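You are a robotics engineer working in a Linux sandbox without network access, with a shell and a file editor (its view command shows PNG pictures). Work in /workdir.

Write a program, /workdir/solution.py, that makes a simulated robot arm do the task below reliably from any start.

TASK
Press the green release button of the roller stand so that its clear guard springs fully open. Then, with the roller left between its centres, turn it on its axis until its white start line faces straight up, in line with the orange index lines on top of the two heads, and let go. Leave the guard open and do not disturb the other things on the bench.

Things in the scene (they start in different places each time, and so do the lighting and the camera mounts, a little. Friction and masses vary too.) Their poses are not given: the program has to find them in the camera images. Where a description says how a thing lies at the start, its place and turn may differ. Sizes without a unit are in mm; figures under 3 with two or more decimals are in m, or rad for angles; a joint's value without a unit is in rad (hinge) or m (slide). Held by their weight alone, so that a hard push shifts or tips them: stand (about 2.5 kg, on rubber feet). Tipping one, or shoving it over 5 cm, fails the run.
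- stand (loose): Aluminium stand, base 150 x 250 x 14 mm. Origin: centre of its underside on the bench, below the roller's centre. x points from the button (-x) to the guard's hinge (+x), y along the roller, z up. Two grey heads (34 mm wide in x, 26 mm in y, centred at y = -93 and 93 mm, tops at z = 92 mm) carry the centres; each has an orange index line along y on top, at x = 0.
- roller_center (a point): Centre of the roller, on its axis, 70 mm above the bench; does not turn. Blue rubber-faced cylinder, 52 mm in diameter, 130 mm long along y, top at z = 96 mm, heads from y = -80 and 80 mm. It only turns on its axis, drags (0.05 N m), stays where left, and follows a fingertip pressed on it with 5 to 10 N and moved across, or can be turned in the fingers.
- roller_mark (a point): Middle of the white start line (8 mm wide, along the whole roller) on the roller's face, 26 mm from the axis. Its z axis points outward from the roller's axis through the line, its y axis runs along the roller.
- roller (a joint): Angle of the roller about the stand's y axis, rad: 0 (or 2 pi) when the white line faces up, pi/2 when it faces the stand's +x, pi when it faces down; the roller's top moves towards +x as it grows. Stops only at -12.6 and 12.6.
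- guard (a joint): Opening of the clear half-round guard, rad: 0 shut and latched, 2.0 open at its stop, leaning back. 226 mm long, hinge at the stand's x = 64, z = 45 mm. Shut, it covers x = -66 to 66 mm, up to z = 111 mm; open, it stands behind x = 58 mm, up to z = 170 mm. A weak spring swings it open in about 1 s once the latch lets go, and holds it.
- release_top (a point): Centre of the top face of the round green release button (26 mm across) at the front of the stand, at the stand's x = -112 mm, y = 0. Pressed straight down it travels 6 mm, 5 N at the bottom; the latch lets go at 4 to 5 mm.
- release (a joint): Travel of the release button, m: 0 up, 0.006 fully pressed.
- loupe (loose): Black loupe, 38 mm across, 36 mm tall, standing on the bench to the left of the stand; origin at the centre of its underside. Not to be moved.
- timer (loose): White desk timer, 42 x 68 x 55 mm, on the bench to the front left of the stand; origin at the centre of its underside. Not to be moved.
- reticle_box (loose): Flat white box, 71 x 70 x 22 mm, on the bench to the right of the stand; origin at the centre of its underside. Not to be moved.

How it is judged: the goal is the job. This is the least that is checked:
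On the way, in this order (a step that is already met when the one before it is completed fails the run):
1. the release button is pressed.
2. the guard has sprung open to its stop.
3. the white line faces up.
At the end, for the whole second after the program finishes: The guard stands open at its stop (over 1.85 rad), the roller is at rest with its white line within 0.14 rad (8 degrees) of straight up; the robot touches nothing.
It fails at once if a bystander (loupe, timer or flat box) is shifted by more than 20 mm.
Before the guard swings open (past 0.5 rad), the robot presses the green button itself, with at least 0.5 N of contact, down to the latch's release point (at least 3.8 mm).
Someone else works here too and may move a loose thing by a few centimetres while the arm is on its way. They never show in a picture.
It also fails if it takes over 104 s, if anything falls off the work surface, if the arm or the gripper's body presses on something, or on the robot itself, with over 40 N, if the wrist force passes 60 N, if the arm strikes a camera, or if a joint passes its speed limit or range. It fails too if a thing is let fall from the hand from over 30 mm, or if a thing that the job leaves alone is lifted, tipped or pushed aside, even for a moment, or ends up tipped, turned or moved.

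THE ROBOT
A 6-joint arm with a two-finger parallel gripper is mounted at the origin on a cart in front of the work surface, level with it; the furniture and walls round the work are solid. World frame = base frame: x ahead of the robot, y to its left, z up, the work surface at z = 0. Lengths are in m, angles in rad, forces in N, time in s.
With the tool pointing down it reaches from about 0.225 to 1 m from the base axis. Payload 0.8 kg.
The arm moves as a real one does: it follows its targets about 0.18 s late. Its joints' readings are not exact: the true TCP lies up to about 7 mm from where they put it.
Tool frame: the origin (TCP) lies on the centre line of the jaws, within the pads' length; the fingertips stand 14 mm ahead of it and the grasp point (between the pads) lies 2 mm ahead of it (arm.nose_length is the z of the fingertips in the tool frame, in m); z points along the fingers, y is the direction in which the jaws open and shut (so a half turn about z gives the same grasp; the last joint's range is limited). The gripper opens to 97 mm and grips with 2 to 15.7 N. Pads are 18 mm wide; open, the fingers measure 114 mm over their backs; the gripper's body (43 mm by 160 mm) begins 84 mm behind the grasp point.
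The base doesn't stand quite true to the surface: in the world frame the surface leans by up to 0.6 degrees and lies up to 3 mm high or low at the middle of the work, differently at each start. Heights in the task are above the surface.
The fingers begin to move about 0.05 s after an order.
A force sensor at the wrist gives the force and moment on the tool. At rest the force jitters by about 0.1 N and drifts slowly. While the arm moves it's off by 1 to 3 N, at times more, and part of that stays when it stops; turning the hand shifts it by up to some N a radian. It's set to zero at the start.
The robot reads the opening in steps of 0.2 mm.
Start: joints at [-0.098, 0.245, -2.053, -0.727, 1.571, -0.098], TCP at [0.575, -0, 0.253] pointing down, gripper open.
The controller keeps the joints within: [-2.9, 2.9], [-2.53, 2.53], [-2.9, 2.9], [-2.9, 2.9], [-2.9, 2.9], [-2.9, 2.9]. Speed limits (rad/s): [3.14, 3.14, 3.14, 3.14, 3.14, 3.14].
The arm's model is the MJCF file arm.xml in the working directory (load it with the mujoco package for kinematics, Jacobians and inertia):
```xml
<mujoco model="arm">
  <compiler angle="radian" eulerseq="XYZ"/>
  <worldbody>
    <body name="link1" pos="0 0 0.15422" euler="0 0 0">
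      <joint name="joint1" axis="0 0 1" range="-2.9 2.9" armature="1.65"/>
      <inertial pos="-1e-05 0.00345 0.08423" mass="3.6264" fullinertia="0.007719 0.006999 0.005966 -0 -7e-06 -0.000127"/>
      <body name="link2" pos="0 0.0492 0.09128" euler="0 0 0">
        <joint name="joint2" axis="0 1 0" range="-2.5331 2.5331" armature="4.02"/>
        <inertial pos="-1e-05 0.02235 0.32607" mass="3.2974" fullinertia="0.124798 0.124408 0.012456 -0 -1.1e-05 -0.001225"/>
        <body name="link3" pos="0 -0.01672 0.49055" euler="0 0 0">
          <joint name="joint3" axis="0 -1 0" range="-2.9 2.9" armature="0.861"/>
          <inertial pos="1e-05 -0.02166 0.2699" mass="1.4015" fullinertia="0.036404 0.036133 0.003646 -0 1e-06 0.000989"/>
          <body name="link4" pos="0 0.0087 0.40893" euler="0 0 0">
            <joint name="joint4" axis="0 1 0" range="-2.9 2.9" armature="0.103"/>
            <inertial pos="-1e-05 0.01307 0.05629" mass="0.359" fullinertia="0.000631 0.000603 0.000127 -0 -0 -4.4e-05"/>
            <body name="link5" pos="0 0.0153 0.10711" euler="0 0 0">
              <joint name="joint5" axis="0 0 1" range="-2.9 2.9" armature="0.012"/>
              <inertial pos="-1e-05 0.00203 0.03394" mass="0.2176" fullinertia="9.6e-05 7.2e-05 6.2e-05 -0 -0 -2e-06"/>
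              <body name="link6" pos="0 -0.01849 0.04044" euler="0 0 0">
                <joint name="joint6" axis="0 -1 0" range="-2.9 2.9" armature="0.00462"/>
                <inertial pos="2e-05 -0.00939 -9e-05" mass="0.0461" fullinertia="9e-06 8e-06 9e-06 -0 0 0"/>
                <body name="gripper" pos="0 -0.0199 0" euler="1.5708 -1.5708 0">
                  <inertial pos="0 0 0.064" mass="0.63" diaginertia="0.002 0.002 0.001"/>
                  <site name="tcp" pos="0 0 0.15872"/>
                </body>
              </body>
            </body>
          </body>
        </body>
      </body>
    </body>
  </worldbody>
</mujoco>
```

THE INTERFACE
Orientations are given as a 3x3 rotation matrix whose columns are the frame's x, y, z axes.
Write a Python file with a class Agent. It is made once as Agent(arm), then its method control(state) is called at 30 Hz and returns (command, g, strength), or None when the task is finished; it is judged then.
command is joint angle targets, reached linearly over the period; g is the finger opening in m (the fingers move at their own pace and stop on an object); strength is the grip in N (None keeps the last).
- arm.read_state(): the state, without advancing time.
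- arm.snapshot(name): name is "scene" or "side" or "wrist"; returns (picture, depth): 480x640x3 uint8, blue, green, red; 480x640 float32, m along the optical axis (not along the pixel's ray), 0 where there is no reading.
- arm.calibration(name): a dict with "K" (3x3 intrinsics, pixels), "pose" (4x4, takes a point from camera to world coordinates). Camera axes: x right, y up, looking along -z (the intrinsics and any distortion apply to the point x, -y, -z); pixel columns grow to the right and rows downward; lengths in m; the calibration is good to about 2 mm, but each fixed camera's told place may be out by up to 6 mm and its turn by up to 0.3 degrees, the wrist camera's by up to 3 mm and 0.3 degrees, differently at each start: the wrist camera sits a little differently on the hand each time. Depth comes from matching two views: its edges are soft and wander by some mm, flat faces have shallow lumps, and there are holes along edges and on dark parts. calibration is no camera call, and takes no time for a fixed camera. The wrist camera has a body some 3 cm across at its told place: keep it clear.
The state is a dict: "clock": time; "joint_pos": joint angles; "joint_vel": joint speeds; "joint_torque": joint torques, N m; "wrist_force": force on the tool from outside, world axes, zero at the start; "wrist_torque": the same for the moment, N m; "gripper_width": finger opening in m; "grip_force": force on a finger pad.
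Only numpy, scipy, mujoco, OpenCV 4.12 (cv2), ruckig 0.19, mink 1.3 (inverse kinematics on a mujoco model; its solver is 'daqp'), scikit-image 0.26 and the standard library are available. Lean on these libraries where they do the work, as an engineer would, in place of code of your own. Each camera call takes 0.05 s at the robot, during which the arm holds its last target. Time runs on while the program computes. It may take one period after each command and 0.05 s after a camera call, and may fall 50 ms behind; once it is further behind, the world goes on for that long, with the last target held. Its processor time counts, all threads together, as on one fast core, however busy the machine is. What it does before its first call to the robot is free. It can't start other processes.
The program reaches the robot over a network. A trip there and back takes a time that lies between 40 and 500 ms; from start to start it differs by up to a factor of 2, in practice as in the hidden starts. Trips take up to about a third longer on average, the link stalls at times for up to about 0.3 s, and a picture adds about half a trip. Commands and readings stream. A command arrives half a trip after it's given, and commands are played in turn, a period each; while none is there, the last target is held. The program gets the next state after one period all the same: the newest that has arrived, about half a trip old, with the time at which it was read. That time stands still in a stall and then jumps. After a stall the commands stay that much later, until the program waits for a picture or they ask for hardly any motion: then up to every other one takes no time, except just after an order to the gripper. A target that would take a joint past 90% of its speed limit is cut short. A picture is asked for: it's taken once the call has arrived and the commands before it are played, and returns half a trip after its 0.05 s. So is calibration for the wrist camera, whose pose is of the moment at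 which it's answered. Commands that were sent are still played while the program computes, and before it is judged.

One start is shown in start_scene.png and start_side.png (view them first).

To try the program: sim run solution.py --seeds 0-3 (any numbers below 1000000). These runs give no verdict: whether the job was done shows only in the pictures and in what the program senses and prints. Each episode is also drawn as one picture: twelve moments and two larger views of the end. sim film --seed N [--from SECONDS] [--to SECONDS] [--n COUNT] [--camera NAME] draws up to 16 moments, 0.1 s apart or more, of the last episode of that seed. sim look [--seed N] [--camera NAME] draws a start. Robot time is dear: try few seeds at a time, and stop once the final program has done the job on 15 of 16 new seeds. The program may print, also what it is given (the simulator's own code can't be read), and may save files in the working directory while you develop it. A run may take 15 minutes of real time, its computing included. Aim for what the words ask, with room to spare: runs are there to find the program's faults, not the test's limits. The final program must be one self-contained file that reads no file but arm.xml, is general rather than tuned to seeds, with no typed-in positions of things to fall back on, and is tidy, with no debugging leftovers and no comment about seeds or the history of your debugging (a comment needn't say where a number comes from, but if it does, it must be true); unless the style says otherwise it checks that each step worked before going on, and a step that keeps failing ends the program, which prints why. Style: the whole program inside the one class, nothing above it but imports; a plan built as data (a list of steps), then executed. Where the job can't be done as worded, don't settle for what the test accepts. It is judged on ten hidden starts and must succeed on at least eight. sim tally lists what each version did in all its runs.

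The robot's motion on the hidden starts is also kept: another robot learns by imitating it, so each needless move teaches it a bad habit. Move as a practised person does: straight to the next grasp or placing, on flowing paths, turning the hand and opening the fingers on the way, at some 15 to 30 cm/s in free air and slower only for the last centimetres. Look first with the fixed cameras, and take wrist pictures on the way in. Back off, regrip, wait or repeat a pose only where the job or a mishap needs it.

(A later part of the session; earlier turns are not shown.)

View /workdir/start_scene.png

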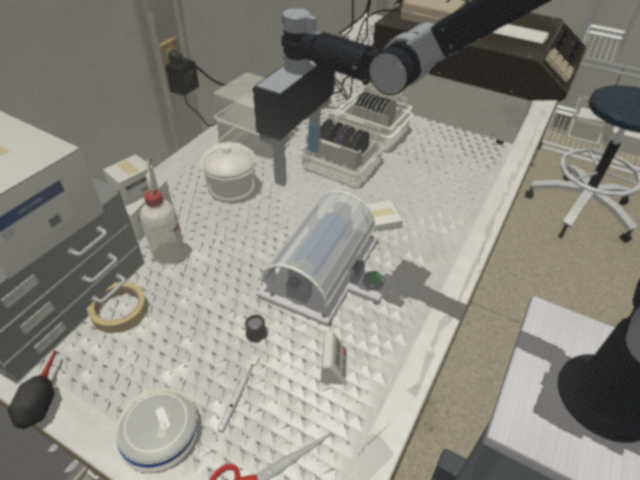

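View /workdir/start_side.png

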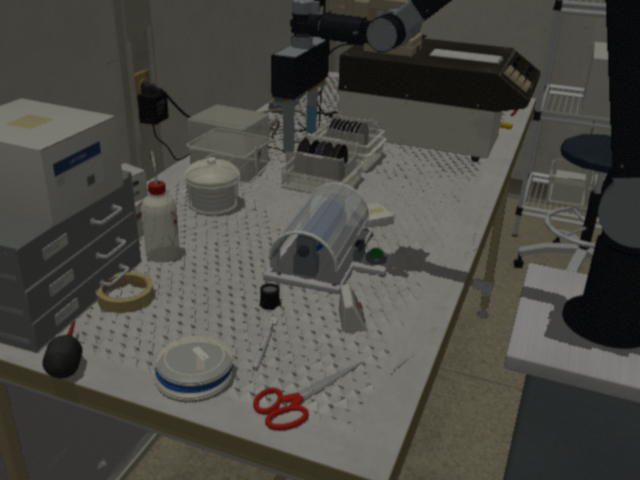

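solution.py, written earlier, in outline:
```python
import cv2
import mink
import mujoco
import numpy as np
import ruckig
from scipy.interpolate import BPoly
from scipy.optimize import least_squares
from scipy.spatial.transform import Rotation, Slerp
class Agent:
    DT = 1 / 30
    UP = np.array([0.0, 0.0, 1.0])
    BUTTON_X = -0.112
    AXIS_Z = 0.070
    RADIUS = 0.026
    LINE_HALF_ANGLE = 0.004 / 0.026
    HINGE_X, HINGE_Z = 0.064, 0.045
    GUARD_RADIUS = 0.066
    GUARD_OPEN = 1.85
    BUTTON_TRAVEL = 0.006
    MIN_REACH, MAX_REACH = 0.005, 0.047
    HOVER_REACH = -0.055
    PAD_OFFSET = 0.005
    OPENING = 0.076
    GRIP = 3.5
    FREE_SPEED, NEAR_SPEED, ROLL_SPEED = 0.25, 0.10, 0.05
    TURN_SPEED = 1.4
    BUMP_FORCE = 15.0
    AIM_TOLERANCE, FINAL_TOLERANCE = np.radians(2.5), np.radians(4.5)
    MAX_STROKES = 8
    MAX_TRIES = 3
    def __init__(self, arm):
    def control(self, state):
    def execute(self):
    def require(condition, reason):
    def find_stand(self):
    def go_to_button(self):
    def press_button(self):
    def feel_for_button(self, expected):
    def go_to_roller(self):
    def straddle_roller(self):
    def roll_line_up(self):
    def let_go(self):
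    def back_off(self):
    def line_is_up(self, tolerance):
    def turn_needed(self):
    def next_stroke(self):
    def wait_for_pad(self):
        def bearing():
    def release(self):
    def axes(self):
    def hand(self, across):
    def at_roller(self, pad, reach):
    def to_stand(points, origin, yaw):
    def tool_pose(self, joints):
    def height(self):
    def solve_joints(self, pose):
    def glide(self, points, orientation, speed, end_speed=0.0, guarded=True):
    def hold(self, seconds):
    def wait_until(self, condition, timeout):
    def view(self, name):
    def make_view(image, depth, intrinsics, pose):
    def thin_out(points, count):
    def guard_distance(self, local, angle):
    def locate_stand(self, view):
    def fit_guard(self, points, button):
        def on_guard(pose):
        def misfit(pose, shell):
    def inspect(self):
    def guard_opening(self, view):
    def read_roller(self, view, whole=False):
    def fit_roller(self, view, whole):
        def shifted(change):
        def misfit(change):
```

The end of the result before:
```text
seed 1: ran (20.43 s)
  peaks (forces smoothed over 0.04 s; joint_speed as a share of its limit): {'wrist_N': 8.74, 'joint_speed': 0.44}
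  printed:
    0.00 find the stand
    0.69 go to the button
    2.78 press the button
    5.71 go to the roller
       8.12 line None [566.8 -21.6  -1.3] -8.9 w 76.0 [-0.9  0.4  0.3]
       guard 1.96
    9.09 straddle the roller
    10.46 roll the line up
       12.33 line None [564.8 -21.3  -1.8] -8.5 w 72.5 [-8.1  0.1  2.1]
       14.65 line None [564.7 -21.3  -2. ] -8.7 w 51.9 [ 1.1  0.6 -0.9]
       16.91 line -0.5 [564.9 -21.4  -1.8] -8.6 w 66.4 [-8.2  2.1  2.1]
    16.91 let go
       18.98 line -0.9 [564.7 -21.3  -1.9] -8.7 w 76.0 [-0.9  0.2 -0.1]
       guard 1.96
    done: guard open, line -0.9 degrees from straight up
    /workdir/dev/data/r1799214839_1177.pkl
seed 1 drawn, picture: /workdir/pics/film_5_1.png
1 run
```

```bash
cd /workdir; cat > dev/l2.py <<'E'
import sys;sys.path.insert(0,'/workdir')
import numpy as np,pickle,glob,cv2
from solution import Agent
np.set_printoptions(precision=1,suppress=True,linewidth=200)
a=Agent(None)
f=sys.argv[1] if len(sys.argv)>1 else sorted(glob.glob('dev/data/r*.pkl'))[-1]
log,pics=pickle.load(open(f,'rb'))
a.origin,a.yaw=pics[-1][6:8]
for i,(tag,st,T,g) in enumerate(log):
    if tag[:2] in ('pr','st','ro','le') and i%3==0:
        M=a.tool_pose(st['joint_pos']);print(tag[:5],'%.2f'%st['clock'],a.to_stand(T[:3,3],a.origin,a.yaw)*1e3,a.to_stand(M[:3,3],a.origin,a.yaw)*1e3,st['wrist_force']@a.axes(),'%.0f %.1f %.1f'%(g*1e3,st['gripper_width']*1e3,st['grip_force']))
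ims=[p[2] for p in pics[1:]]
ims+=[ims[0]*0]*(-len(ims)%3)
cv2.imwrite('dev/o.png',np.vstack([np.hstack(ims[i:i+3]) for i in range(0,len(ims),3)]))
E
python dev/l2.py
```

View /workdir/dev/o.png

```text
press 2.85 [-119.3    5.1   98.6] [-119.1    5.2   99.6] [-0.1  0.4 -0.2] 0 0.5 0.0
press 2.93 [-118.9    4.7   94.1] [-119.2    5.2   99.4] [-0.4  0.3 -0.1] 0 0.5 0.0
press 3.05 [-118.3    4.2   85.3] [-119.3    5.1   99.3] [-0.3  0.3 -0.1] 0 0.5 0.0
press 3.15 [-117.8    3.8   75.5] [-119.3    5.1   99.3] [-0.3  0.5 -0. ] 0 0.5 0.0
press 3.25 [-117.6    3.6   65.8] [-119.3    5.1   99.2] [-0.2  0.6 -0.2] 0 0.5 0.0
press 3.35 [-117.5    3.6   58.9] [-118.8    5.    98. ] [-0.8 -0.1 -0. ] 0 0.5 0.0
press 3.44 [-117.5    3.6   56.6] [-118.3    4.8   94.1] [ 0.2 -0.   1.4] 0 0.5 0.0
press 3.54 [-117.5    3.6   56.3] [-118.     4.3   86.1] [-0.8  0.  -0.8] 0 0.5 0.0
press 3.65 [-117.5    3.6   56.3] [-117.8    3.9   75.7] [-0.   0.2 -1.1] 0 0.5 0.0
press 3.74 [-117.5    3.6   56.3] [-117.9    3.7   67.1] [ 0.8  0.5 -0.3] 0 0.5 0.0
press 3.84 [-117.5    3.6   56.1] [-118.1    3.5   60.3] [-0.3  0.6 -0.7] 0 0.5 0.0
press 3.94 [-117.5    3.6   55.3] [-118.     3.5   57.3] [-0.2  0.  -0.5] 0 0.5 0.0
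press 4.04 [-117.5    3.6   54.5] [-117.6    3.5   56.7] [-0.3  0.4  0.1] 0 0.5 0.0
press 4.14 [-117.5    3.6   53.7] [-117.4    3.6   56.7] [-0.1  0.4  0.1] 0 0.5 0.0
press 4.24 [-117.5    3.6   52.9] [-117.3    3.5   56.7] [-0.1  0.3 -0. ] 0 0.5 0.0
press 4.35 [-117.5    3.6   52.1] [-117.3    3.5   56.4] [-0.3  0.4  0.1] 0 0.5 0.0
press 4.44 [-117.5    3.6   51.3] [-117.3    3.6   55.7] [-0.4  0.  -0. ] 0 0.5 0.0
press 4.55 [-117.5    3.6   50.5] [-117.4    3.6   54.7] [ 0.1  0.2 -0. ] 0 0.5 0.0
press 4.62 [-117.5    3.6   49.7] [-117.4    3.5   54.1] [0.1 0.  0. ] 0 0.5 0.0
press 4.74 [-117.5    3.6   48.9] [-117.4    3.5   53.2] [ 0.   0.2 -0.1] 0 0.5 0.0
press 4.84 [-117.5    3.6   48.1] [-117.4    3.6   52.4] [0.1 0.3 0.2] 0 0.5 0.0
press 4.95 [-117.5    3.6   47.3] [-117.4    3.5   51.5] [-0.2 -0.2  0.1] 0 0.5 0.0
press 5.04 [-117.5    3.6   46.7] [-117.4    3.5   50.8] [-0.9  0.1  2.2] 0 0.5 0.9
press 5.15 [-117.5    3.6   45.8] [-117.4    3.5   50.1] [-0.1  0.1  2.9] 0 0.5 1.2
press 5.25 [-117.5    3.6   44.9] [-117.4    3.5   49.4] [-0.4  0.5  2.8] 0 0.5 1.4
press 5.33 [-117.5    3.6   44.9] [-117.4    3.5   48.7] [-0.5  0.3  3.5] 0 0.5 1.6
press 5.43 [-117.5    3.6   44.9] [-117.4    3.5   47.9] [-0.2  0.1  3.8] 0 0.5 1.8
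press 5.56 [-117.5    3.6   44.9] [-117.4    3.5   46.9] [0.  0.1 4.7] 0 0.5 2.1
press 5.65 [-117.5    3.6   44.9] [-117.4    3.5   46. ] [-0.   0.1  4.1] 0 0.5 2.1
strad 7.65 [ -6.7   3.1 137.1] [-20.    3.  134.9] [-1.1 -0.8  0.3] 76 76.0 0.0
strad 9.19 [ -5.9   2.9 135.8] [ -6.8   3.1 137.1] [-1.4  0.3  0.3] 76 76.0 0.0
strad 9.31 [ -3.2   2.1 130.5] [ -6.7   3.1 137.1] [-1.4  0.3  0.2] 76 76.0 0.0
strad 9.38 [  0.1   1.3 121.7] [ -6.7   3.1 137.1] [-1.5  0.3  0.3] 76 76.0 0.0
strad 9.49 [  2.3   0.7 112.2] [ -6.7   3.1 137.1] [-1.4  0.4  0.2] 76 76.0 0.0
strad 9.60 [  3.8   0.3 102.5] [ -6.6   3.1 136.9] [-1.6  0.5  0.5] 76 76.0 0.0
strad 9.69 [ 4.6  0.1 92.7] [ -6.    2.9 134.9] [-0.8  0.6  0.6] 76 76.0 0.0
strad 9.80 [ 5.  0. 84.] [ -3.    2.1 129.7] [-1.4 -0.4  1.6] 76 76.0 0.0
strad 9.90 [ 5.   0.  79.6] [ -0.2   1.3 121.6] [-1.6  0.1 -0.1] 76 76.0 0.0
strad 10.01 [ 5.  0. 79.] [  2.    0.7 111.3] [-0.9  0.5  0.3] 76 76.0 0.0
strad 10.09 [ 5.  0. 79.] [  3.2   0.3 103.3] [-0.3  0.4 -0.1] 0 76.0 0.0
strad 10.15 [ 5.  0. 79.] [ 4.   0.2 97.7] [-0.8  0.1  1.3] 0 76.0 0.0
strad 10.28 [ 5.  0. 79.] [ 5.2  0.  87.2] [-0.7 -0.7  0.4] 0 76.0 0.0
strad 10.35 [ 5.  0. 79.] [ 5.6  0.  82.9] [-0.8 -0.   0.2] 0 76.0 0.0
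roll  10.49 [ 5.   0.  78.8] [ 5.2  0.  79.5] [-7.4  0.1  2.1] 0 72.2 3.5
roll  10.60 [ 5.   0.  76.2] [ 5.3  0.  79.2] [-7.8  0.3  2. ] 0 72.5 3.5
roll  10.70 [ 5.   0.  71.3] [ 5.4  0.  79.2] [-8.   0.2  2.1] 0 72.6 3.5
roll  10.81 [ 5.   0.  66.3] [ 5.4  0.  79.2] [-8.   0.2  2. ] 0 72.8 3.5
roll  10.88 [ 5.   0.  61.3] [ 5.5  0.  79.2] [-7.9  0.2  2.1] 0 72.8 3.5
roll  10.99 [ 5.   0.  56.3] [ 5.6  0.  78.7] [-7.8 -0.   2.4] 0 73.1 3.5
roll  11.08 [ 5.   0.  51.4] [ 6.   0.  76.8] [-8.7 -0.2  2.9] 0 73.8 3.5
roll  11.19 [ 5.   0.  46.4] [ 6.3  0.  72.6] [-8.5 -0.2  2.8] 0 74.4 3.5
roll  11.29 [ 5.   0.  41.4] [ 6.6  0.  68. ] [-8.4 -0.5  2.2] 0 75.0 3.5
roll  11.38 [ 5.   0.  37.7] [ 6.5  0.  63.4] [-8.  -0.5  2.6] 0 74.7 3.5
roll  11.50 [ 5.  0. 37.] [ 6.   0.  57.4] [-8.2 -0.8  1.5] 0 72.9 3.4
roll  11.57 [ 5.  0. 37.] [ 6.1  0.  54.4] [-8.3 -0.5  2.1] 0 73.1 3.5
roll  11.68 [ 5.  0. 37.] [ 6.3  0.  49.8] [-8.7 -1.5  1.8] 0 73.2 3.5
roll  11.79 [ 5.  0. 37.] [ 6.2 -0.  44.5] [-8.  -0.5  2.1] 0 73.1 3.5
roll  12.43 [ 3.5  0.  37. ] [ 6.  -0.  37.3] [-8.1 -1.1  2.1] 0 72.5 3.5
roll  12.54 [-0.8  0.  37. ] [ 5.9 -0.  37.3] [-8.1 -1.1  2.1] 0 72.5 3.5
roll  12.62 [-4.3  0.  37. ] [ 5.9 -0.  37.3] [-8.  -1.1  2.2] 0 72.5 3.5
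roll  12.74 [-5. -0. 37.] [ 5.9 -0.  37.3] [-8.1 -1.2  2.1] 0 72.5 3.5
roll  12.82 [-5.  -0.  37.7] [ 5.9 -0.  37.3] [-8.  -1.1  2.1] 0 72.5 3.5
roll  12.94 [-5.  -0.  41.4] [ 4.7 -0.  37. ] [-7.5 -0.2  2.5] 0 69.9 3.5
roll  13.04 [-5.  -0.  46.4] [ 1.1 -0.  35.8] [-8.4  0.3  2.8] 0 62.8 3.5
roll  13.14 [-5.  -0.  51.4] [-2.6 -0.  34.5] [-8.4  1.2  2.4] 0 55.7 3.5
roll  13.21 [-5.  -0.  56.3] [-3.9  0.  34.1] [-8.3  0.8  2.6] 0 53.0 3.5
roll  13.32 [-5.  -0.  61.3] [-5.   0.  33.7] [-6.2  1.3 -0.5] 0 51.0 3.5
roll  13.44 [-5.  -0.  66.3] [-5.1 -0.1 36.2] [-3.2 -0.1 -7.7] 0 51.0 3.5
roll  13.54 [-5.  -0.  71.3] [-5.  -0.  42.2] [-2.6  0.3 -7.2] 0 51.0 3.5
roll  13.62 [-5.  -0.  76.2] [-5.  -0.  47.1] [-3.  -0.1 -7.5] 0 51.0 3.5
roll  13.74 [-5.  -0.  78.8] [-5.  -0.1 54.6] [-2.3  0.3 -7. ] 0 51.0 3.5
roll  13.82 [-5. -0. 79.] [-5.  -0.1 58.5] [  0.1  -0.2 -10.7] 0 51.2 4.1
roll  13.94 [-5. -0. 79.] [-5.  -0.1 65. ] [-1.7  0.6 -7.6] 0 51.9 3.5
roll  14.03 [-5. -0. 79.] [-5.1 -0.1 69.8] [ 0.3  0.1 -7.3] 0 51.9 3.5
roll  14.68 [-4.8 -0.  79. ] [-5.1 -0.  79.2] [ 0.9  0.9 -0.8] 0 51.9 3.5
roll  14.78 [-2.2 -0.  79. ] [-5.1 -0.1 79.2] [ 0.5  1.1 -0.2] 0 51.9 3.5
roll  14.88 [ 2.2  0.  79. ] [-5.1 -0.1 79.2] [0.2 1.3 0.1] 0 51.9 3.5
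roll  14.97 [ 4.8  0.  79. ] [-5.1 -0.1 79.2] [-0.1  1.4  0.2] 0 51.9 3.5
roll  15.08 [ 5.  0. 79.] [-5.1 -0.1 79.2] [-0.7  1.5  0.7] 0 51.9 3.5
roll  15.18 [ 5.   0.  77.4] [-5.  -0.1 79.1] [-5.1  1.3  3.6] 0 51.9 3.5
roll  15.28 [ 5.  0. 73.] [-4.9 -0.1 78.9] [-8.7  1.7  0.8] 0 52.1 3.5
roll  15.38 [ 5. -0. 68.] [-3.1 -0.1 79.4] [-7.8  0.9 -2. ] 0 55.6 3.5
roll  15.47 [ 5.  0. 63.] [-0.7 -0.1 80.3] [-8.1  0.8 -1.9] 0 60.4 3.5
roll  15.53 [ 5.  0. 58.] [ 0.3 -0.1 80.4] [-8.2  1.2 -1.4] 0 62.4 3.5
roll  15.68 [ 5.  0. 53.] [ 1.5 -0.1 79.6] [-8.6  1.1  2. ] 0 64.8 3.5
roll  15.74 [ 5.  0. 48.] [ 1.7 -0.1 77.8] [-8.7  1.6  1.7] 0 65.2 3.5
roll  15.89 [ 5.  0. 43.] [ 2.1 -0.1 71.7] [-8.5  0.9  1.7] 0 66.1 3.5
roll  15.97 [ 5.   0.  38.6] [ 2.4 -0.1 67.9] [-8.3  0.4  2.4] 0 66.6 3.5
roll  16.08 [ 5.  0. 37.] [ 2.7 -0.1 62.8] [-8.5 -0.1  1.8] 0 67.2 3.5
roll  16.18 [ 5.  0. 37.] [ 2.8 -0.1 58.2] [-9.2  1.4  1.7] 0 66.6 3.4
roll  16.29 [ 5.  0. 37.] [ 3.  -0.2 52.5] [-8.2  1.3  2.4] 0 66.9 3.5
roll  16.38 [ 5.  0. 37.] [ 3.  -0.2 48.1] [-8.1  0.7  2.3] 0 66.9 3.5
let g 16.96 [ 5.  0. 37.] [ 2.8 -0.2 39.6] [-8.5  0.8  2.2] 76 66.4 3.5
let g 17.07 [ 5.  0. 37.] [ 2.8 -0.2 39.6] [-8.6  0.8  2.1] 76 66.4 3.5
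let g 17.16 [ 5.   0.  37.6] [ 2.8 -0.2 39.6] [-8.5  0.8  2.3] 76 66.4 3.5
let g 17.28 [ 5.   0.  41.9] [ 3.8 -0.3 40.2] [-1.3 -0.5  0.2] 76 68.9 0.0
let g 17.38 [ 5.   0.  52.2] [ 6.  -0.3 40.8] [-0.9  0.  -0.5] 76 74.9 0.0
let g 17.43 [ 5.   0.  66.1] [ 6.1 -0.3 40.1] [-1.1  0.2 -0.2] 76 75.7 0.0
let g 17.57 [ 5.   0.  80.7] [ 5.6 -0.3 38.4] [-1.3  0.4 -0.2] 76 76.0 0.0
let g 17.62 [ 5.   0.  95.3] [ 5.6 -0.3 38.3] [-1.3  0.4  0. ] 76 76.0 0.0
let g 17.77 [  5.    0.  109.9] [ 4.2 -0.3 38.2] [-1.7  0.6 -0.5] 76 76.0 0.0
let g 17.88 [  5.    0.  123.8] [ 4.  -0.3 46.9] [-0.4  0.6  0.1] 76 76.0 0.0
let g 17.97 [  5.    0.  134.1] [ 4.4 -0.2 59.9] [-0.6  0.8 -0.4] 76 76.0 0.0
let g 18.07 [  5.    0.  138.4] [ 4.3 -0.2 75.8] [-0.7  1.5  0.8] 76 76.0 0.0
let g 18.18 [  5.   0. 139.] [ 4.5 -0.2 90.4] [-1.   0.5  0.4] 76 76.0 0.0
let g 18.24 [  5.   0. 139.] [  4.5  -0.2 100.1] [-0.5  1.1  1. ] 76 76.0 0.0
let g 18.38 [  5.   0. 139.] [  4.8  -0.2 119.8] [-0.9  0.1  0.5] 76 76.0 0.0
```

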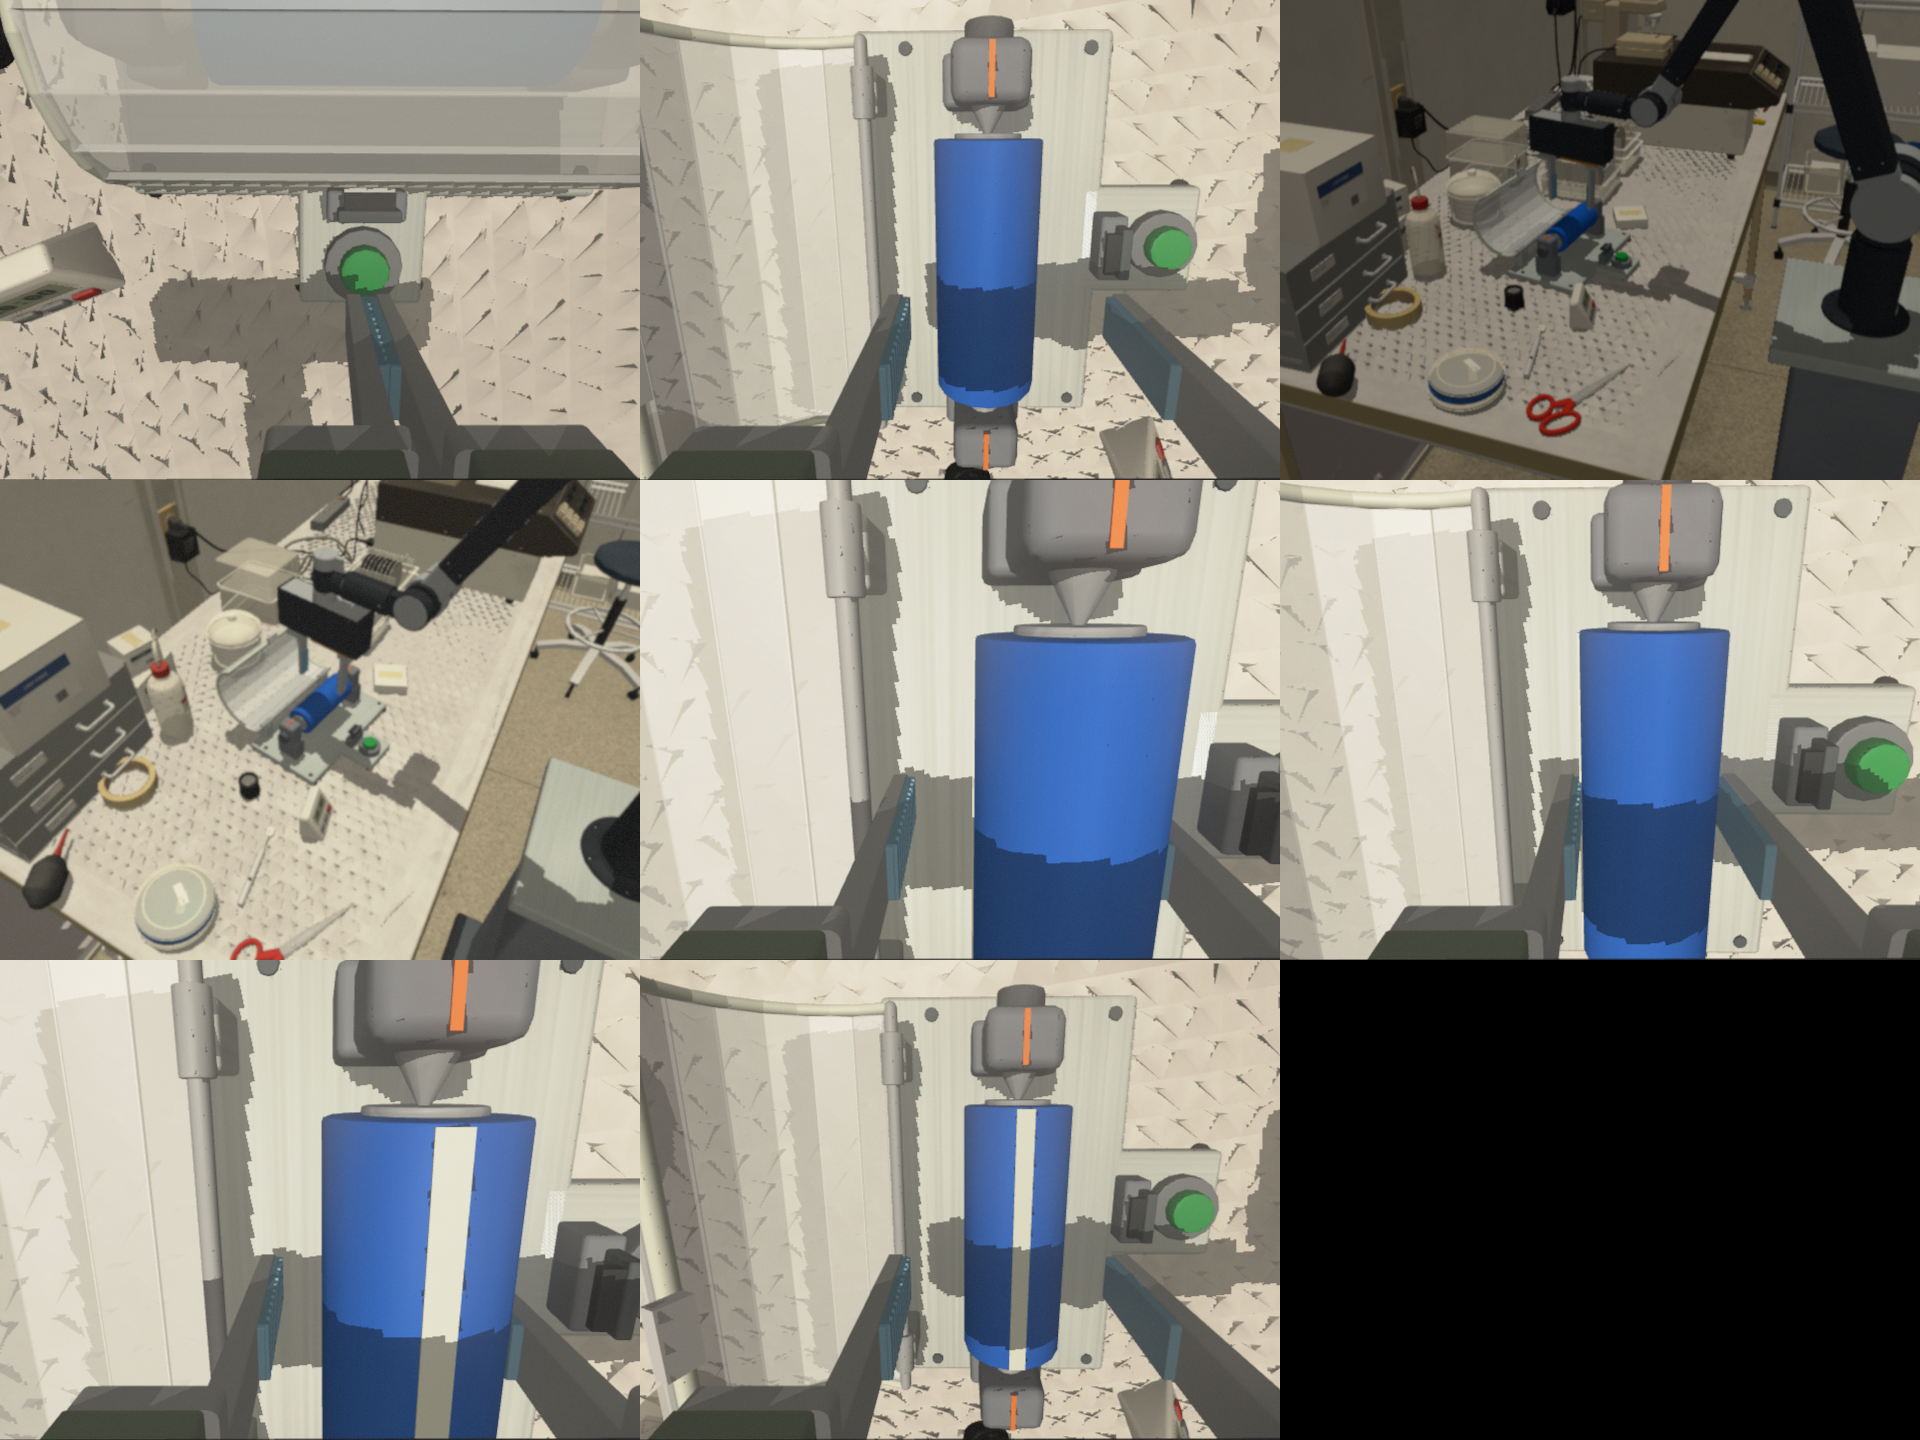

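```bash
cd /workdir; cat > dev/t3.py <<'E'
import sys;sys.path.insert(0,'/workdir')
import numpy as np,pickle,glob,cv2
from solution import Agent
np.set_printoptions(precision=1,suppress=True,linewidth=200)
a=Agent(None)
for f in sorted(glob.glob('dev/data/g*.pkl')):
    d=pickle.load(open(f,'rb'));im,dp,c=d['wrist'];T=np.linalg.inv(a.tool_pose(d['st']['joint_pos']))@c['pose']
    P=a.make_view(im,dp,c['K'],T)['points'][dp>0]*1e3
    w=d['st']['gripper_width']*500
    F=P[(abs(P[:,2]+13)<17)&(abs(P[:,0])<15)&(abs(abs(P[:,1])-w)<16)]
    I=F[abs(F[:,0])<5]; ys=[np.median(I[I[:,1]*s>0,1]) for s in (1,-1)]; dy=np.mean(ys)
    o=abs(F[:,1]-dy)-w; G=F[(o>2)&(o<6)&(F[:,0]>3)]
    print(ys,dy,w,np.median(G[:,0]),len(G),np.percentile(G[:,0],[10,90]))
log,pics=pickle.load(open(sorted(glob.glob('dev/data/r*.pkl'))[-1],'rb'))
a.origin,a.yaw=pics[-1][6:8]
for p in pics:
    if p[0]!='wrist':continue
    v=a.make_view(*p[2:6]);L=a.to_stand(v['points'].reshape(-1,3),a.origin,a.yaw).reshape(480,640,3)*1e3
    ok=p[3]>0
    org=(cv2.inRange(v['hsv'],(5,120,60),(20,255,255))>0)&ok&(abs(L[...,2]-92)<6)
    g=(cv2.inRange(v['hsv'],(50,80,25),(85,255,255))>0)&ok
    print(p[1],[np.median(L[org&(L[...,1]*s>0)],0) for s in (1,-1) if (org&(L[...,1]*s>0)).any()], g.any() and L[g].mean(0))
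    if p[1]=='go to the button':
        b=L[g].mean(0);r=np.hypot(L[...,0]-b[0],L[...,1]-b[1])
        print([(k,round(float(np.median(L[ok&(abs(r-k)<.5)][:,2])),1)) for k in range(2,28,2)])
        print([(k,round(float(np.median(L[ok&(abs(L[...,1]-b[1])<5)&(abs(L[...,0]-b[0]-k)<1)][:,2])),1)) for k in range(14,46,3)])
# bench texture shift between first and last look from above
def ortho(p,z):
    X,Y=np.meshgrid(np.arange(-.2,-.08,.0005),np.arange(-.12,.15,.0005));W=a.origin+np.stack([X,Y,X*0+z],-1)@a.axes().T
    c=(W-p[5][:3,3])@p[5][:3,:3]*[1,-1,-1];px=(c@p[4].T/c[...,2:])[...,:2].astype('f4');return cv2.remap(cv2.cvtColor(p[2],6),px,None,1).astype('f4')
A,B=ortho(pics[2],0),ortho(pics[-1],0);print(cv2.phaseCorrelate(A[:170,110:],B[:170,110:]))
a.joints=log[0][1]['joint_pos'];Q=[]
for l in log: a.joints=a.solve_joints(l[2]);Q.append(a.joints)
for l,q in list(zip(log,Q))[::3]:
    if l[0][:2] in('ro','le'):print('%.2f'%l[1]['clock'],(q-Q[-1])[:4]*1e3,(l[1]['joint_pos']-Q[-1])[:4]*1e3,l[1]['joint_torque'][:4])
E
python dev/t3.py
```

```text
[np.float32(47.357727), np.float32(-48.638382)] -0.64032745 48.2445 7.7978296 1312 [7.1 8.3]
[np.float32(44.91662), np.float32(-50.994896)] -3.0391388 48.2445 8.920465 1265 [8.4 9.4]
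[np.float32(48.15515), np.float32(-48.173363)] -0.009105682 48.2445 8.246715 1311 [7.7 8.8]
go to the button [] [-117.5    3.6   36.1]
[(2, 154.2), (4, 141.8), (6, 139.1), (8, 137.1), (10, 104.1), (12, 127.5), (14, 131.8), (16, 154.9), (18, 180.1), (20, 179.3), (22, 180.9), (24, 180.6), (26, 179.9)]
[(14, 180.7), (17, 180.7), (20, 189.1), (23, 28.2), (26, 40.7), (29, 46.9), (32, 46.7), (35, 45.4), (38, 45.7), (41, 42.6), (44, 47.1)]
go to the roller [array([ 0.1, 92.8, 92.6]), array([  0.1, -92. ,  93.2])] [-111.2    0.4   37.3]
roll the line up [array([ -1.2, -86. ,  92.8])] False
roll the line up [array([ -1.5, -91.6,  92.7])] [-112.    -0.7   36.4]
roll the line up [array([ -1.2, -86.5,  92.8])] False
let go [array([-2.1, 93.1, 91.9]), array([ -1.6, -91.7,  92.8])] [-112.8   -0.2   36.8]
((0.802359864896161, -0.07617501061378107), 0.5440773602081425)
10.49 [   0.   133.3  -21.5 -154.8] [   0.1  131.4  -19.6 -148.5] [-4.6 -8.2  5.5 -3.7]
10.60 [  -0.   139.4  -21.9 -161.4] [   0.   132.4  -19.5 -150.1] [-4.6 -7.7  5.5 -3.6]
10.70 [  -0.   150.7  -22.6 -173.3] [   0.   132.6  -19.6 -150.6] [-4.5 -7.6  5.5 -3.6]
10.81 [  -0.   162.3  -23.2 -185.5] [  -0.   132.6  -19.6 -150.9] [-4.6 -7.6  5.5 -3.6]
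10.88 [  -0.   174.   -23.6 -197.7] [   0.   132.7  -19.5 -151. ] [-4.6 -7.3  5.4 -3.7]
10.99 [  -0.   185.8  -23.9 -209.7] [   0.   134.   -19.5 -153. ] [-4.6 -5.2  5.2 -3.6]
11.08 [  -0.   197.5  -24.  -221.6] [  -0.   138.8  -19.6 -158.9] [-4.6 -5.   4.8 -3.6]
11.19 [  -0.   209.4  -24.  -233.4] [  -0.   148.9  -19.6 -169.5] [-4.6 -6.2  4.3 -3.6]
11.29 [  -0.   221.2  -23.8 -245. ] [   0.   160.   -19.5 -180.8] [-4.6 -6.7  3.8 -3.6]
11.38 [  -0.   230.1  -23.6 -253.7] [  -0.   170.6  -20.1 -191.8] [-4.6 -6.9  4.4 -3.6]
11.50 [   0.   231.7  -23.5 -255.2] [   0.   184.   -21.1 -204.7] [-4.6 -8.9  4.6 -3.6]
11.57 [   0.   231.7  -23.5 -255.2] [   0.   191.3  -21.2 -212.6] [-4.5 -7.   4.3 -3.4]
11.68 [   0.   231.7  -23.5 -255.2] [   0.   202.4  -21.2 -224.4] [-4.6 -6.9  4.3 -3.4]
11.79 [   0.   231.7  -23.6 -255.3] [  -0.   214.8  -21.1 -236.6] [-4.6 -8.1  4.3 -3.4]
12.43 [   0.   230.7  -27.5 -258.1] [  -0.   231.6  -21.1 -252.8] [-4.5 -8.5  4.3 -3.3]
12.54 [   0.2  227.8  -38.3 -266.1] [  -0.   231.6  -21.2 -252.7] [-4.6 -8.5  4.3 -3.3]
12.62 [   0.3  225.5  -47.4 -272.9] [   0.   231.6  -21.2 -252.8] [-4.5 -8.5  4.3 -3.3]
12.74 [   0.3  225.1  -49.1 -274.1] [  -0.   231.6  -21.2 -252.8] [-4.6 -8.6  4.2 -3.3]
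12.82 [   0.3  223.4  -49.1 -272.6] [  -0.   231.6  -21.2 -252.8] [-4.5 -9.1  3.7 -3.5]
12.94 [   0.3  214.3  -49.4 -263.7] [   0.   231.5  -24.5 -256.4] [ -4.4 -13.6   3.1  -3.3]
13.04 [   0.3  202.2  -49.5 -251.7] [   0.   231.6  -32.5 -262.1] [ -4.3 -18.5   3.6  -3.3]
13.14 [   0.3  190.1  -49.6 -239.6] [   0.   231.5  -40.5 -267.4] [ -4.2 -21.    4.1  -3.3]
13.21 [   0.3  178.   -49.4 -227.4] [   0.1  231.5  -43.4 -269.4] [ -4.2 -22.6   4.1  -3.3]
13.32 [   0.3  166.   -49.2 -215.1] [   0.1  231.5  -45.4 -269.7] [ -4.2 -32.4   3.7  -2.4]
13.44 [   0.3  154.   -48.7 -202.7] [  -0.   225.4  -45.6 -263.5] [ -4.1 -38.2   2.3  -1.9]
13.54 [   0.3  142.1  -48.1 -190.2] [  -0.   211.3  -46.9 -253.1] [ -4.  -34.7   3.   -1.8]
13.62 [   0.3  130.6  -47.4 -178. ] [   0.   199.6  -47.9 -244.4] [ -3.8 -33.5   3.2  -1.8]
13.74 [   0.3  124.3  -47.  -171.2] [  -0.   182.   -48.9 -229.7] [ -3.7 -33.2   3.5  -1.9]
13.82 [   0.3  123.8  -46.9 -170.7] [  -0.   172.6  -48.9 -220.6] [ -3.5 -33.9   3.6  -2. ]
13.94 [   0.3  123.8  -46.9 -170.7] [  -0.   157.1  -48.9 -205.9] [ -3.4 -33.    4.1  -1.7]
14.03 [   0.3  123.8  -46.9 -170.7] [  -0.   145.7  -48.8 -195.1] [ -3.2 -32.4   4.7  -1.4]
14.68 [   0.3  124.   -46.4 -170.4] [   0.   123.2  -47.6 -171.4] [ -2.3 -27.2   7.   -0.2]
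14.78 [   0.2  126.3  -39.9 -166.2] [   0.   123.3  -47.4 -171.1] [ -2.1 -26.8   7.1  -0.3]
14.88 [   0.1  130.3  -28.5 -158.9] [   0.   123.3  -47.4 -171. ] [ -2.  -26.3   7.2  -0.2]
14.97 [   0.   132.7  -21.9 -154.6] [   0.   123.3  -47.4 -170.8] [ -1.9 -25.9   7.3  -0.3]
15.08 [  -0.   132.9  -21.4 -154.4] [   0.   123.2  -47.2 -170.5] [ -1.7 -24.7   7.6  -0.3]
15.18 [  -0.   136.5  -21.7 -158.2] [   0.   123.2  -46.3 -167.9] [ -1.7 -20.7   9.5  -0.8]
15.28 [  -0.   146.9  -22.4 -169.3] [   0.1  123.3  -43.7 -161.6] [ -1.8 -13.5  12.8  -1.9]
15.38 [  -0.   158.5  -23.  -181.5] [   0.1  123.4  -38.4 -154.9] [-1.9 -7.9 13.5 -2.3]
15.47 [  -0.   170.1  -23.5 -193.6] [   0.1  123.8  -33.2 -152.1] [-1.9 -8.7 12.8 -2.2]
15.53 [  -0.   181.8  -23.8 -205.7] [   0.   124.7  -30.7 -150.9] [-1.9 -9.1 12.8 -2.2]
15.68 [  -0.   193.6  -24.  -217.6] [   0.1  127.5  -27.9 -151.1] [-1.9 -4.3 11.6 -3.7]
15.74 [  -0.   205.4  -24.  -229.5] [   0.   131.9  -27.8 -155.4] [-1.9 -4.9 11.8 -3.6]
15.89 [  -0.   217.3  -23.9 -241.2] [   0.1  146.6  -27.8 -170.4] [-1.9 -6.4 11.1 -3.6]
15.97 [  -0.   228.   -23.7 -251.6] [   0.   155.7  -27.8 -179.9] [-1.9 -6.5 10.8 -3.6]
16.08 [   0.   231.6  -23.5 -255.2] [   0.   168.1  -27.7 -192.7] [-1.9 -6.8 10.4 -3.5]
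16.18 [   0.   231.7  -23.5 -255.2] [   0.1  178.9  -27.8 -203.4] [-1.9 -7.3 10.3 -3.6]
16.29 [   0.   231.7  -23.5 -255.2] [   0.   192.6  -27.8 -217.7] [-1.9 -7.1 10.1 -3.4]
16.38 [   0.   231.7  -23.5 -255.2] [   0.   203.3  -27.7 -228.4] [-1.9 -7.6 10.1 -3.4]
16.96 [   0.   231.7  -23.5 -255.2] [   0.   223.2  -27.7 -247.6] [-1.9 -8.4 10.2 -3.3]
17.07 [   0.   231.7  -23.5 -255.2] [  -0.   223.2  -27.7 -247.6] [-1.9 -8.4 10.2 -3.3]
17.16 [  -0.   230.2  -23.6 -253.8] [   0.   223.2  -27.7 -247.7] [-1.9 -8.4 10.2 -3.3]
17.28 [  -0.   220.   -23.8 -243.9] [  -0.   223.2  -26.8 -249.8] [-1.9 -7.9  8.5 -2.4]
17.38 [  -0.   195.6  -24.  -219.6] [  -0.   224.4  -23.4 -252.4] [-1.9 -7.1  7.  -2.3]
17.43 [  -0.   162.8  -23.2 -186. ] [  -0.   225.9  -22.9 -252.9] [-1.9 -7.9  7.4 -2.4]
17.57 [  -0.   128.9  -21.1 -150.1] [  -0.   229.2  -22.9 -253.7] [-1.9 -9.4  7.4 -2.3]
17.62 [  -0.    95.7  -17.7 -113.4] [  -0.   229.3  -22.9 -253.7] [ -1.9 -11.7   7.2  -2. ]
17.77 [ -0.   63.  -13.1 -76.1] [   0.   227.1  -23.  -244.8] [ -1.9 -39.2   6.7  -0.7]
17.88 [ -0.   32.4  -7.4 -39.8] [   0.   205.9  -22.9 -221.5] [ -1.9 -36.6   6.8  -0.6]
17.97 [ -0.   10.4  -2.5 -12.9] [   0.   176.2  -22.9 -194.5] [ -1.9 -31.2   7.8  -0.6]
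18.07 [-0.   1.3 -0.3 -1.6] [  -0.   139.2  -22.2 -158.2] [ -1.9 -29.9   8.6  -0.6]
18.18 [-0. -0. -0. -0.] [   0.   105.9  -19.1 -122.6] [ -1.9 -29.7   8.8  -0.6]
18.24 [ 0.  0.  0. -0.] [ -0.   84.1 -16.3 -98.2] [ -1.9 -29.1   9.   -0.6]
18.38 [0. 0. 0. 0.] [ -0.   40.9  -9.2 -49.1] [ -1.9 -25.2   9.1  -0.6]
```

```bash
cd /workdir; cat > dev/t4.py <<'E'
import sys;sys.path.insert(0,'/workdir')
import numpy as np,pickle,glob,cv2
from solution import Agent
np.set_printoptions(precision=2,suppress=True,linewidth=200)
a=Agent(None)
log,pics=pickle.load(open(sorted(glob.glob('dev/data/e*.pkl'))[-1],'rb'))
out=[]
S=[(p[0],p[1],p[2],p[3]['K'],p[3]['pose'],np.array([.5394,-.039,-.0012]),-.3347) for p in pics[2:6]]
log,pics=pickle.load(open(sorted(glob.glob('dev/data/r*.pkl'))[-1],'rb'))
S+=[(p[0],*p[2:8]) for p in pics[3:5]]
for n,im,dp,K,T,o,y in S:
    a.origin,a.yaw=o,y;v=a.make_view(im,dp,K,T)
    try: o,y=a.fit_roller(v,False)
    except Exception as e: print(e)
    eye=a.to_stand(T[:3,3],o,y)-[0,0,.07];e=np.arctan2(eye[0],eye[2]);print(n,(o-a.origin)*1e3,np.degrees(y-a.yaw),np.degrees(e),a.line_angle(v,o,y))
    ang=e+np.radians(np.arange(-90,91,5));ar,al=np.meshgrid(ang,np.linspace(-.055,.055,56))
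    W=o+np.stack([.026*np.sin(ar),al,.07+.026*np.cos(ar)],-1)@cv2.Rodrigues(np.array([0,0,y]))[0].T
    c=(W-T[:3,3])@T[:3,:3]*[1,-1,-1];px=(c@K.T/c[...,2:])[...,:2].astype('f4');C=cv2.remap(im,px,None,1).astype(float)
    print(np.median(C[...,2]/(C[...,0]+1),0)); print((abs(cv2.remap(dp,px,None,0)-c[...,2])<.008).sum(0))
    if n!='wrist':
        u,w=px.mean((0,1)).astype(int);out.append(cv2.resize(im[w-40:w+40,u-50:u+50],None,fx=8,fy=8,interpolation=cv2.INTER_CUBIC))
cv2.imwrite('dev/o.png',np.vstack([np.hstack(out[:2]),np.hstack(out[2:])]))
E
python dev/t4.py
```

View /workdir/dev/o.png

```text
wrist [ 1.67 -0.58  2.26] -0.04539626773518552 -21.727066246522845 -1.6011060350820374
[1.05 1.05 1.05 1.05 1.05 1.05 0.35 0.3  0.29 0.29 0.29 0.29 0.29 0.28 0.   0.   0.   0.   0.   0.   0.   0.   0.   0.   0.   0.   0.   0.   0.   0.   0.   0.   0.   0.   0.   0.   0.  ]
[ 0  3 46 56 55 56 56 55 54 53 53 52 51 50  0  0  0  0  0  0  0  0  0  0  0  0  0  0  0  0  0  0  0  0  0  0  0]
wrist [ 3.15 -1.1   4.34] 0.07186984582105455 -12.307503861602118 None
[1.03 1.04 1.04 1.03 0.72 0.31 0.3  0.29 0.29 0.29 0.29 0.29 0.29 0.28 0.28 0.28 0.28 0.29 0.3  0.31 0.31 0.3  0.28 0.28 0.   0.   0.   0.   0.   0.   0.   0.   0.   0.   0.   0.   0.  ]
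[24 56 55 56 56 56 56 56 56 55 56 56 56 55 56 56 56 56 56 56 56 55 55 55  0  0  0  0  0  0  0  0  0  0  0  0  0]
scene [ 1.79 -0.62  2.61] -0.08047551047841235 -36.39796880019708 -1.5069565308533437
[0.92 0.91 0.91 0.9  0.9  0.91 0.94 0.95 0.93 0.85 0.69 0.54 0.47 0.44 0.43 0.42 0.41 0.4  0.4  0.39 0.38 0.38 0.38 0.38 0.38 0.38 0.38 0.39 0.38 0.4  0.42 0.47 0.53 0.59 0.63 0.66 0.66]
[12 11 14 14 18 32 38 44 52 54 55 50 48 46 44 44 43 42 42 42 42 41 41 40 40 39 39 39 39 35 22 10  4  0  0  0  0]
side [ 3.66 -1.27 -6.3 ] 2.7658390635311823 -49.28104778583993 -1.5229231876412401
[0.87 0.87 0.83 0.76 0.66 0.53 0.45 0.43 0.62 0.85 0.96 0.94 0.77 0.43 0.14 0.08 0.07 0.06 0.07 0.07 0.07 0.07 0.06 0.07 0.06 0.07 0.07 0.07 0.08 0.09 0.14 0.24 0.35 0.44 0.5  0.52 0.5 ]
[ 0  2  0  3  5  7 10 13 29 46 52 54 55 55 53 54 55 54 53 56 55 56 55 52 53 48 43 33 28 18 23 12 14 11 11  9 10]
side [-0.58  0.09  2.58] -1.643681235991865 -44.51956273665224 None
[0.49 0.49 0.47 0.39 0.3  0.2  0.13 0.1  0.1  0.09 0.09 0.09 0.09 0.09 0.09 0.08 0.09 0.09 0.1  0.1  0.1  0.09 0.09 0.09 0.09 0.09 0.09 0.09 0.11 0.22 0.37 0.55 0.71 0.83 0.91 0.95 0.96]
[10 15 19 20 15 19 24 38 50 50 54 56 53 56 55 56 56 56 55 51 50 50 50 48 44 49 48 47 40 23 12  5  2  0  0  0  1]
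scene [ 3.84 -0.6  -4.94] 1.0367626281660562 -30.544227904949185 None
[0.89 0.89 0.86 0.79 0.7  0.59 0.44 0.35 0.3  0.32 0.31 0.3  0.3  0.3  0.31 0.31 0.31 0.3  0.3  0.29 0.29 0.28 0.28 0.28 0.28 0.27 0.27 0.27 0.28 0.3  0.35 0.43 0.52 0.61 0.67 0.69 0.67]
[12 11 14 20 22 29 45 52 55 54 43 42 41 39 38 37 37 39 40 41 44 44 46 47 49 51 52 52 43 25 16  6  3  2  1  1  2]
```

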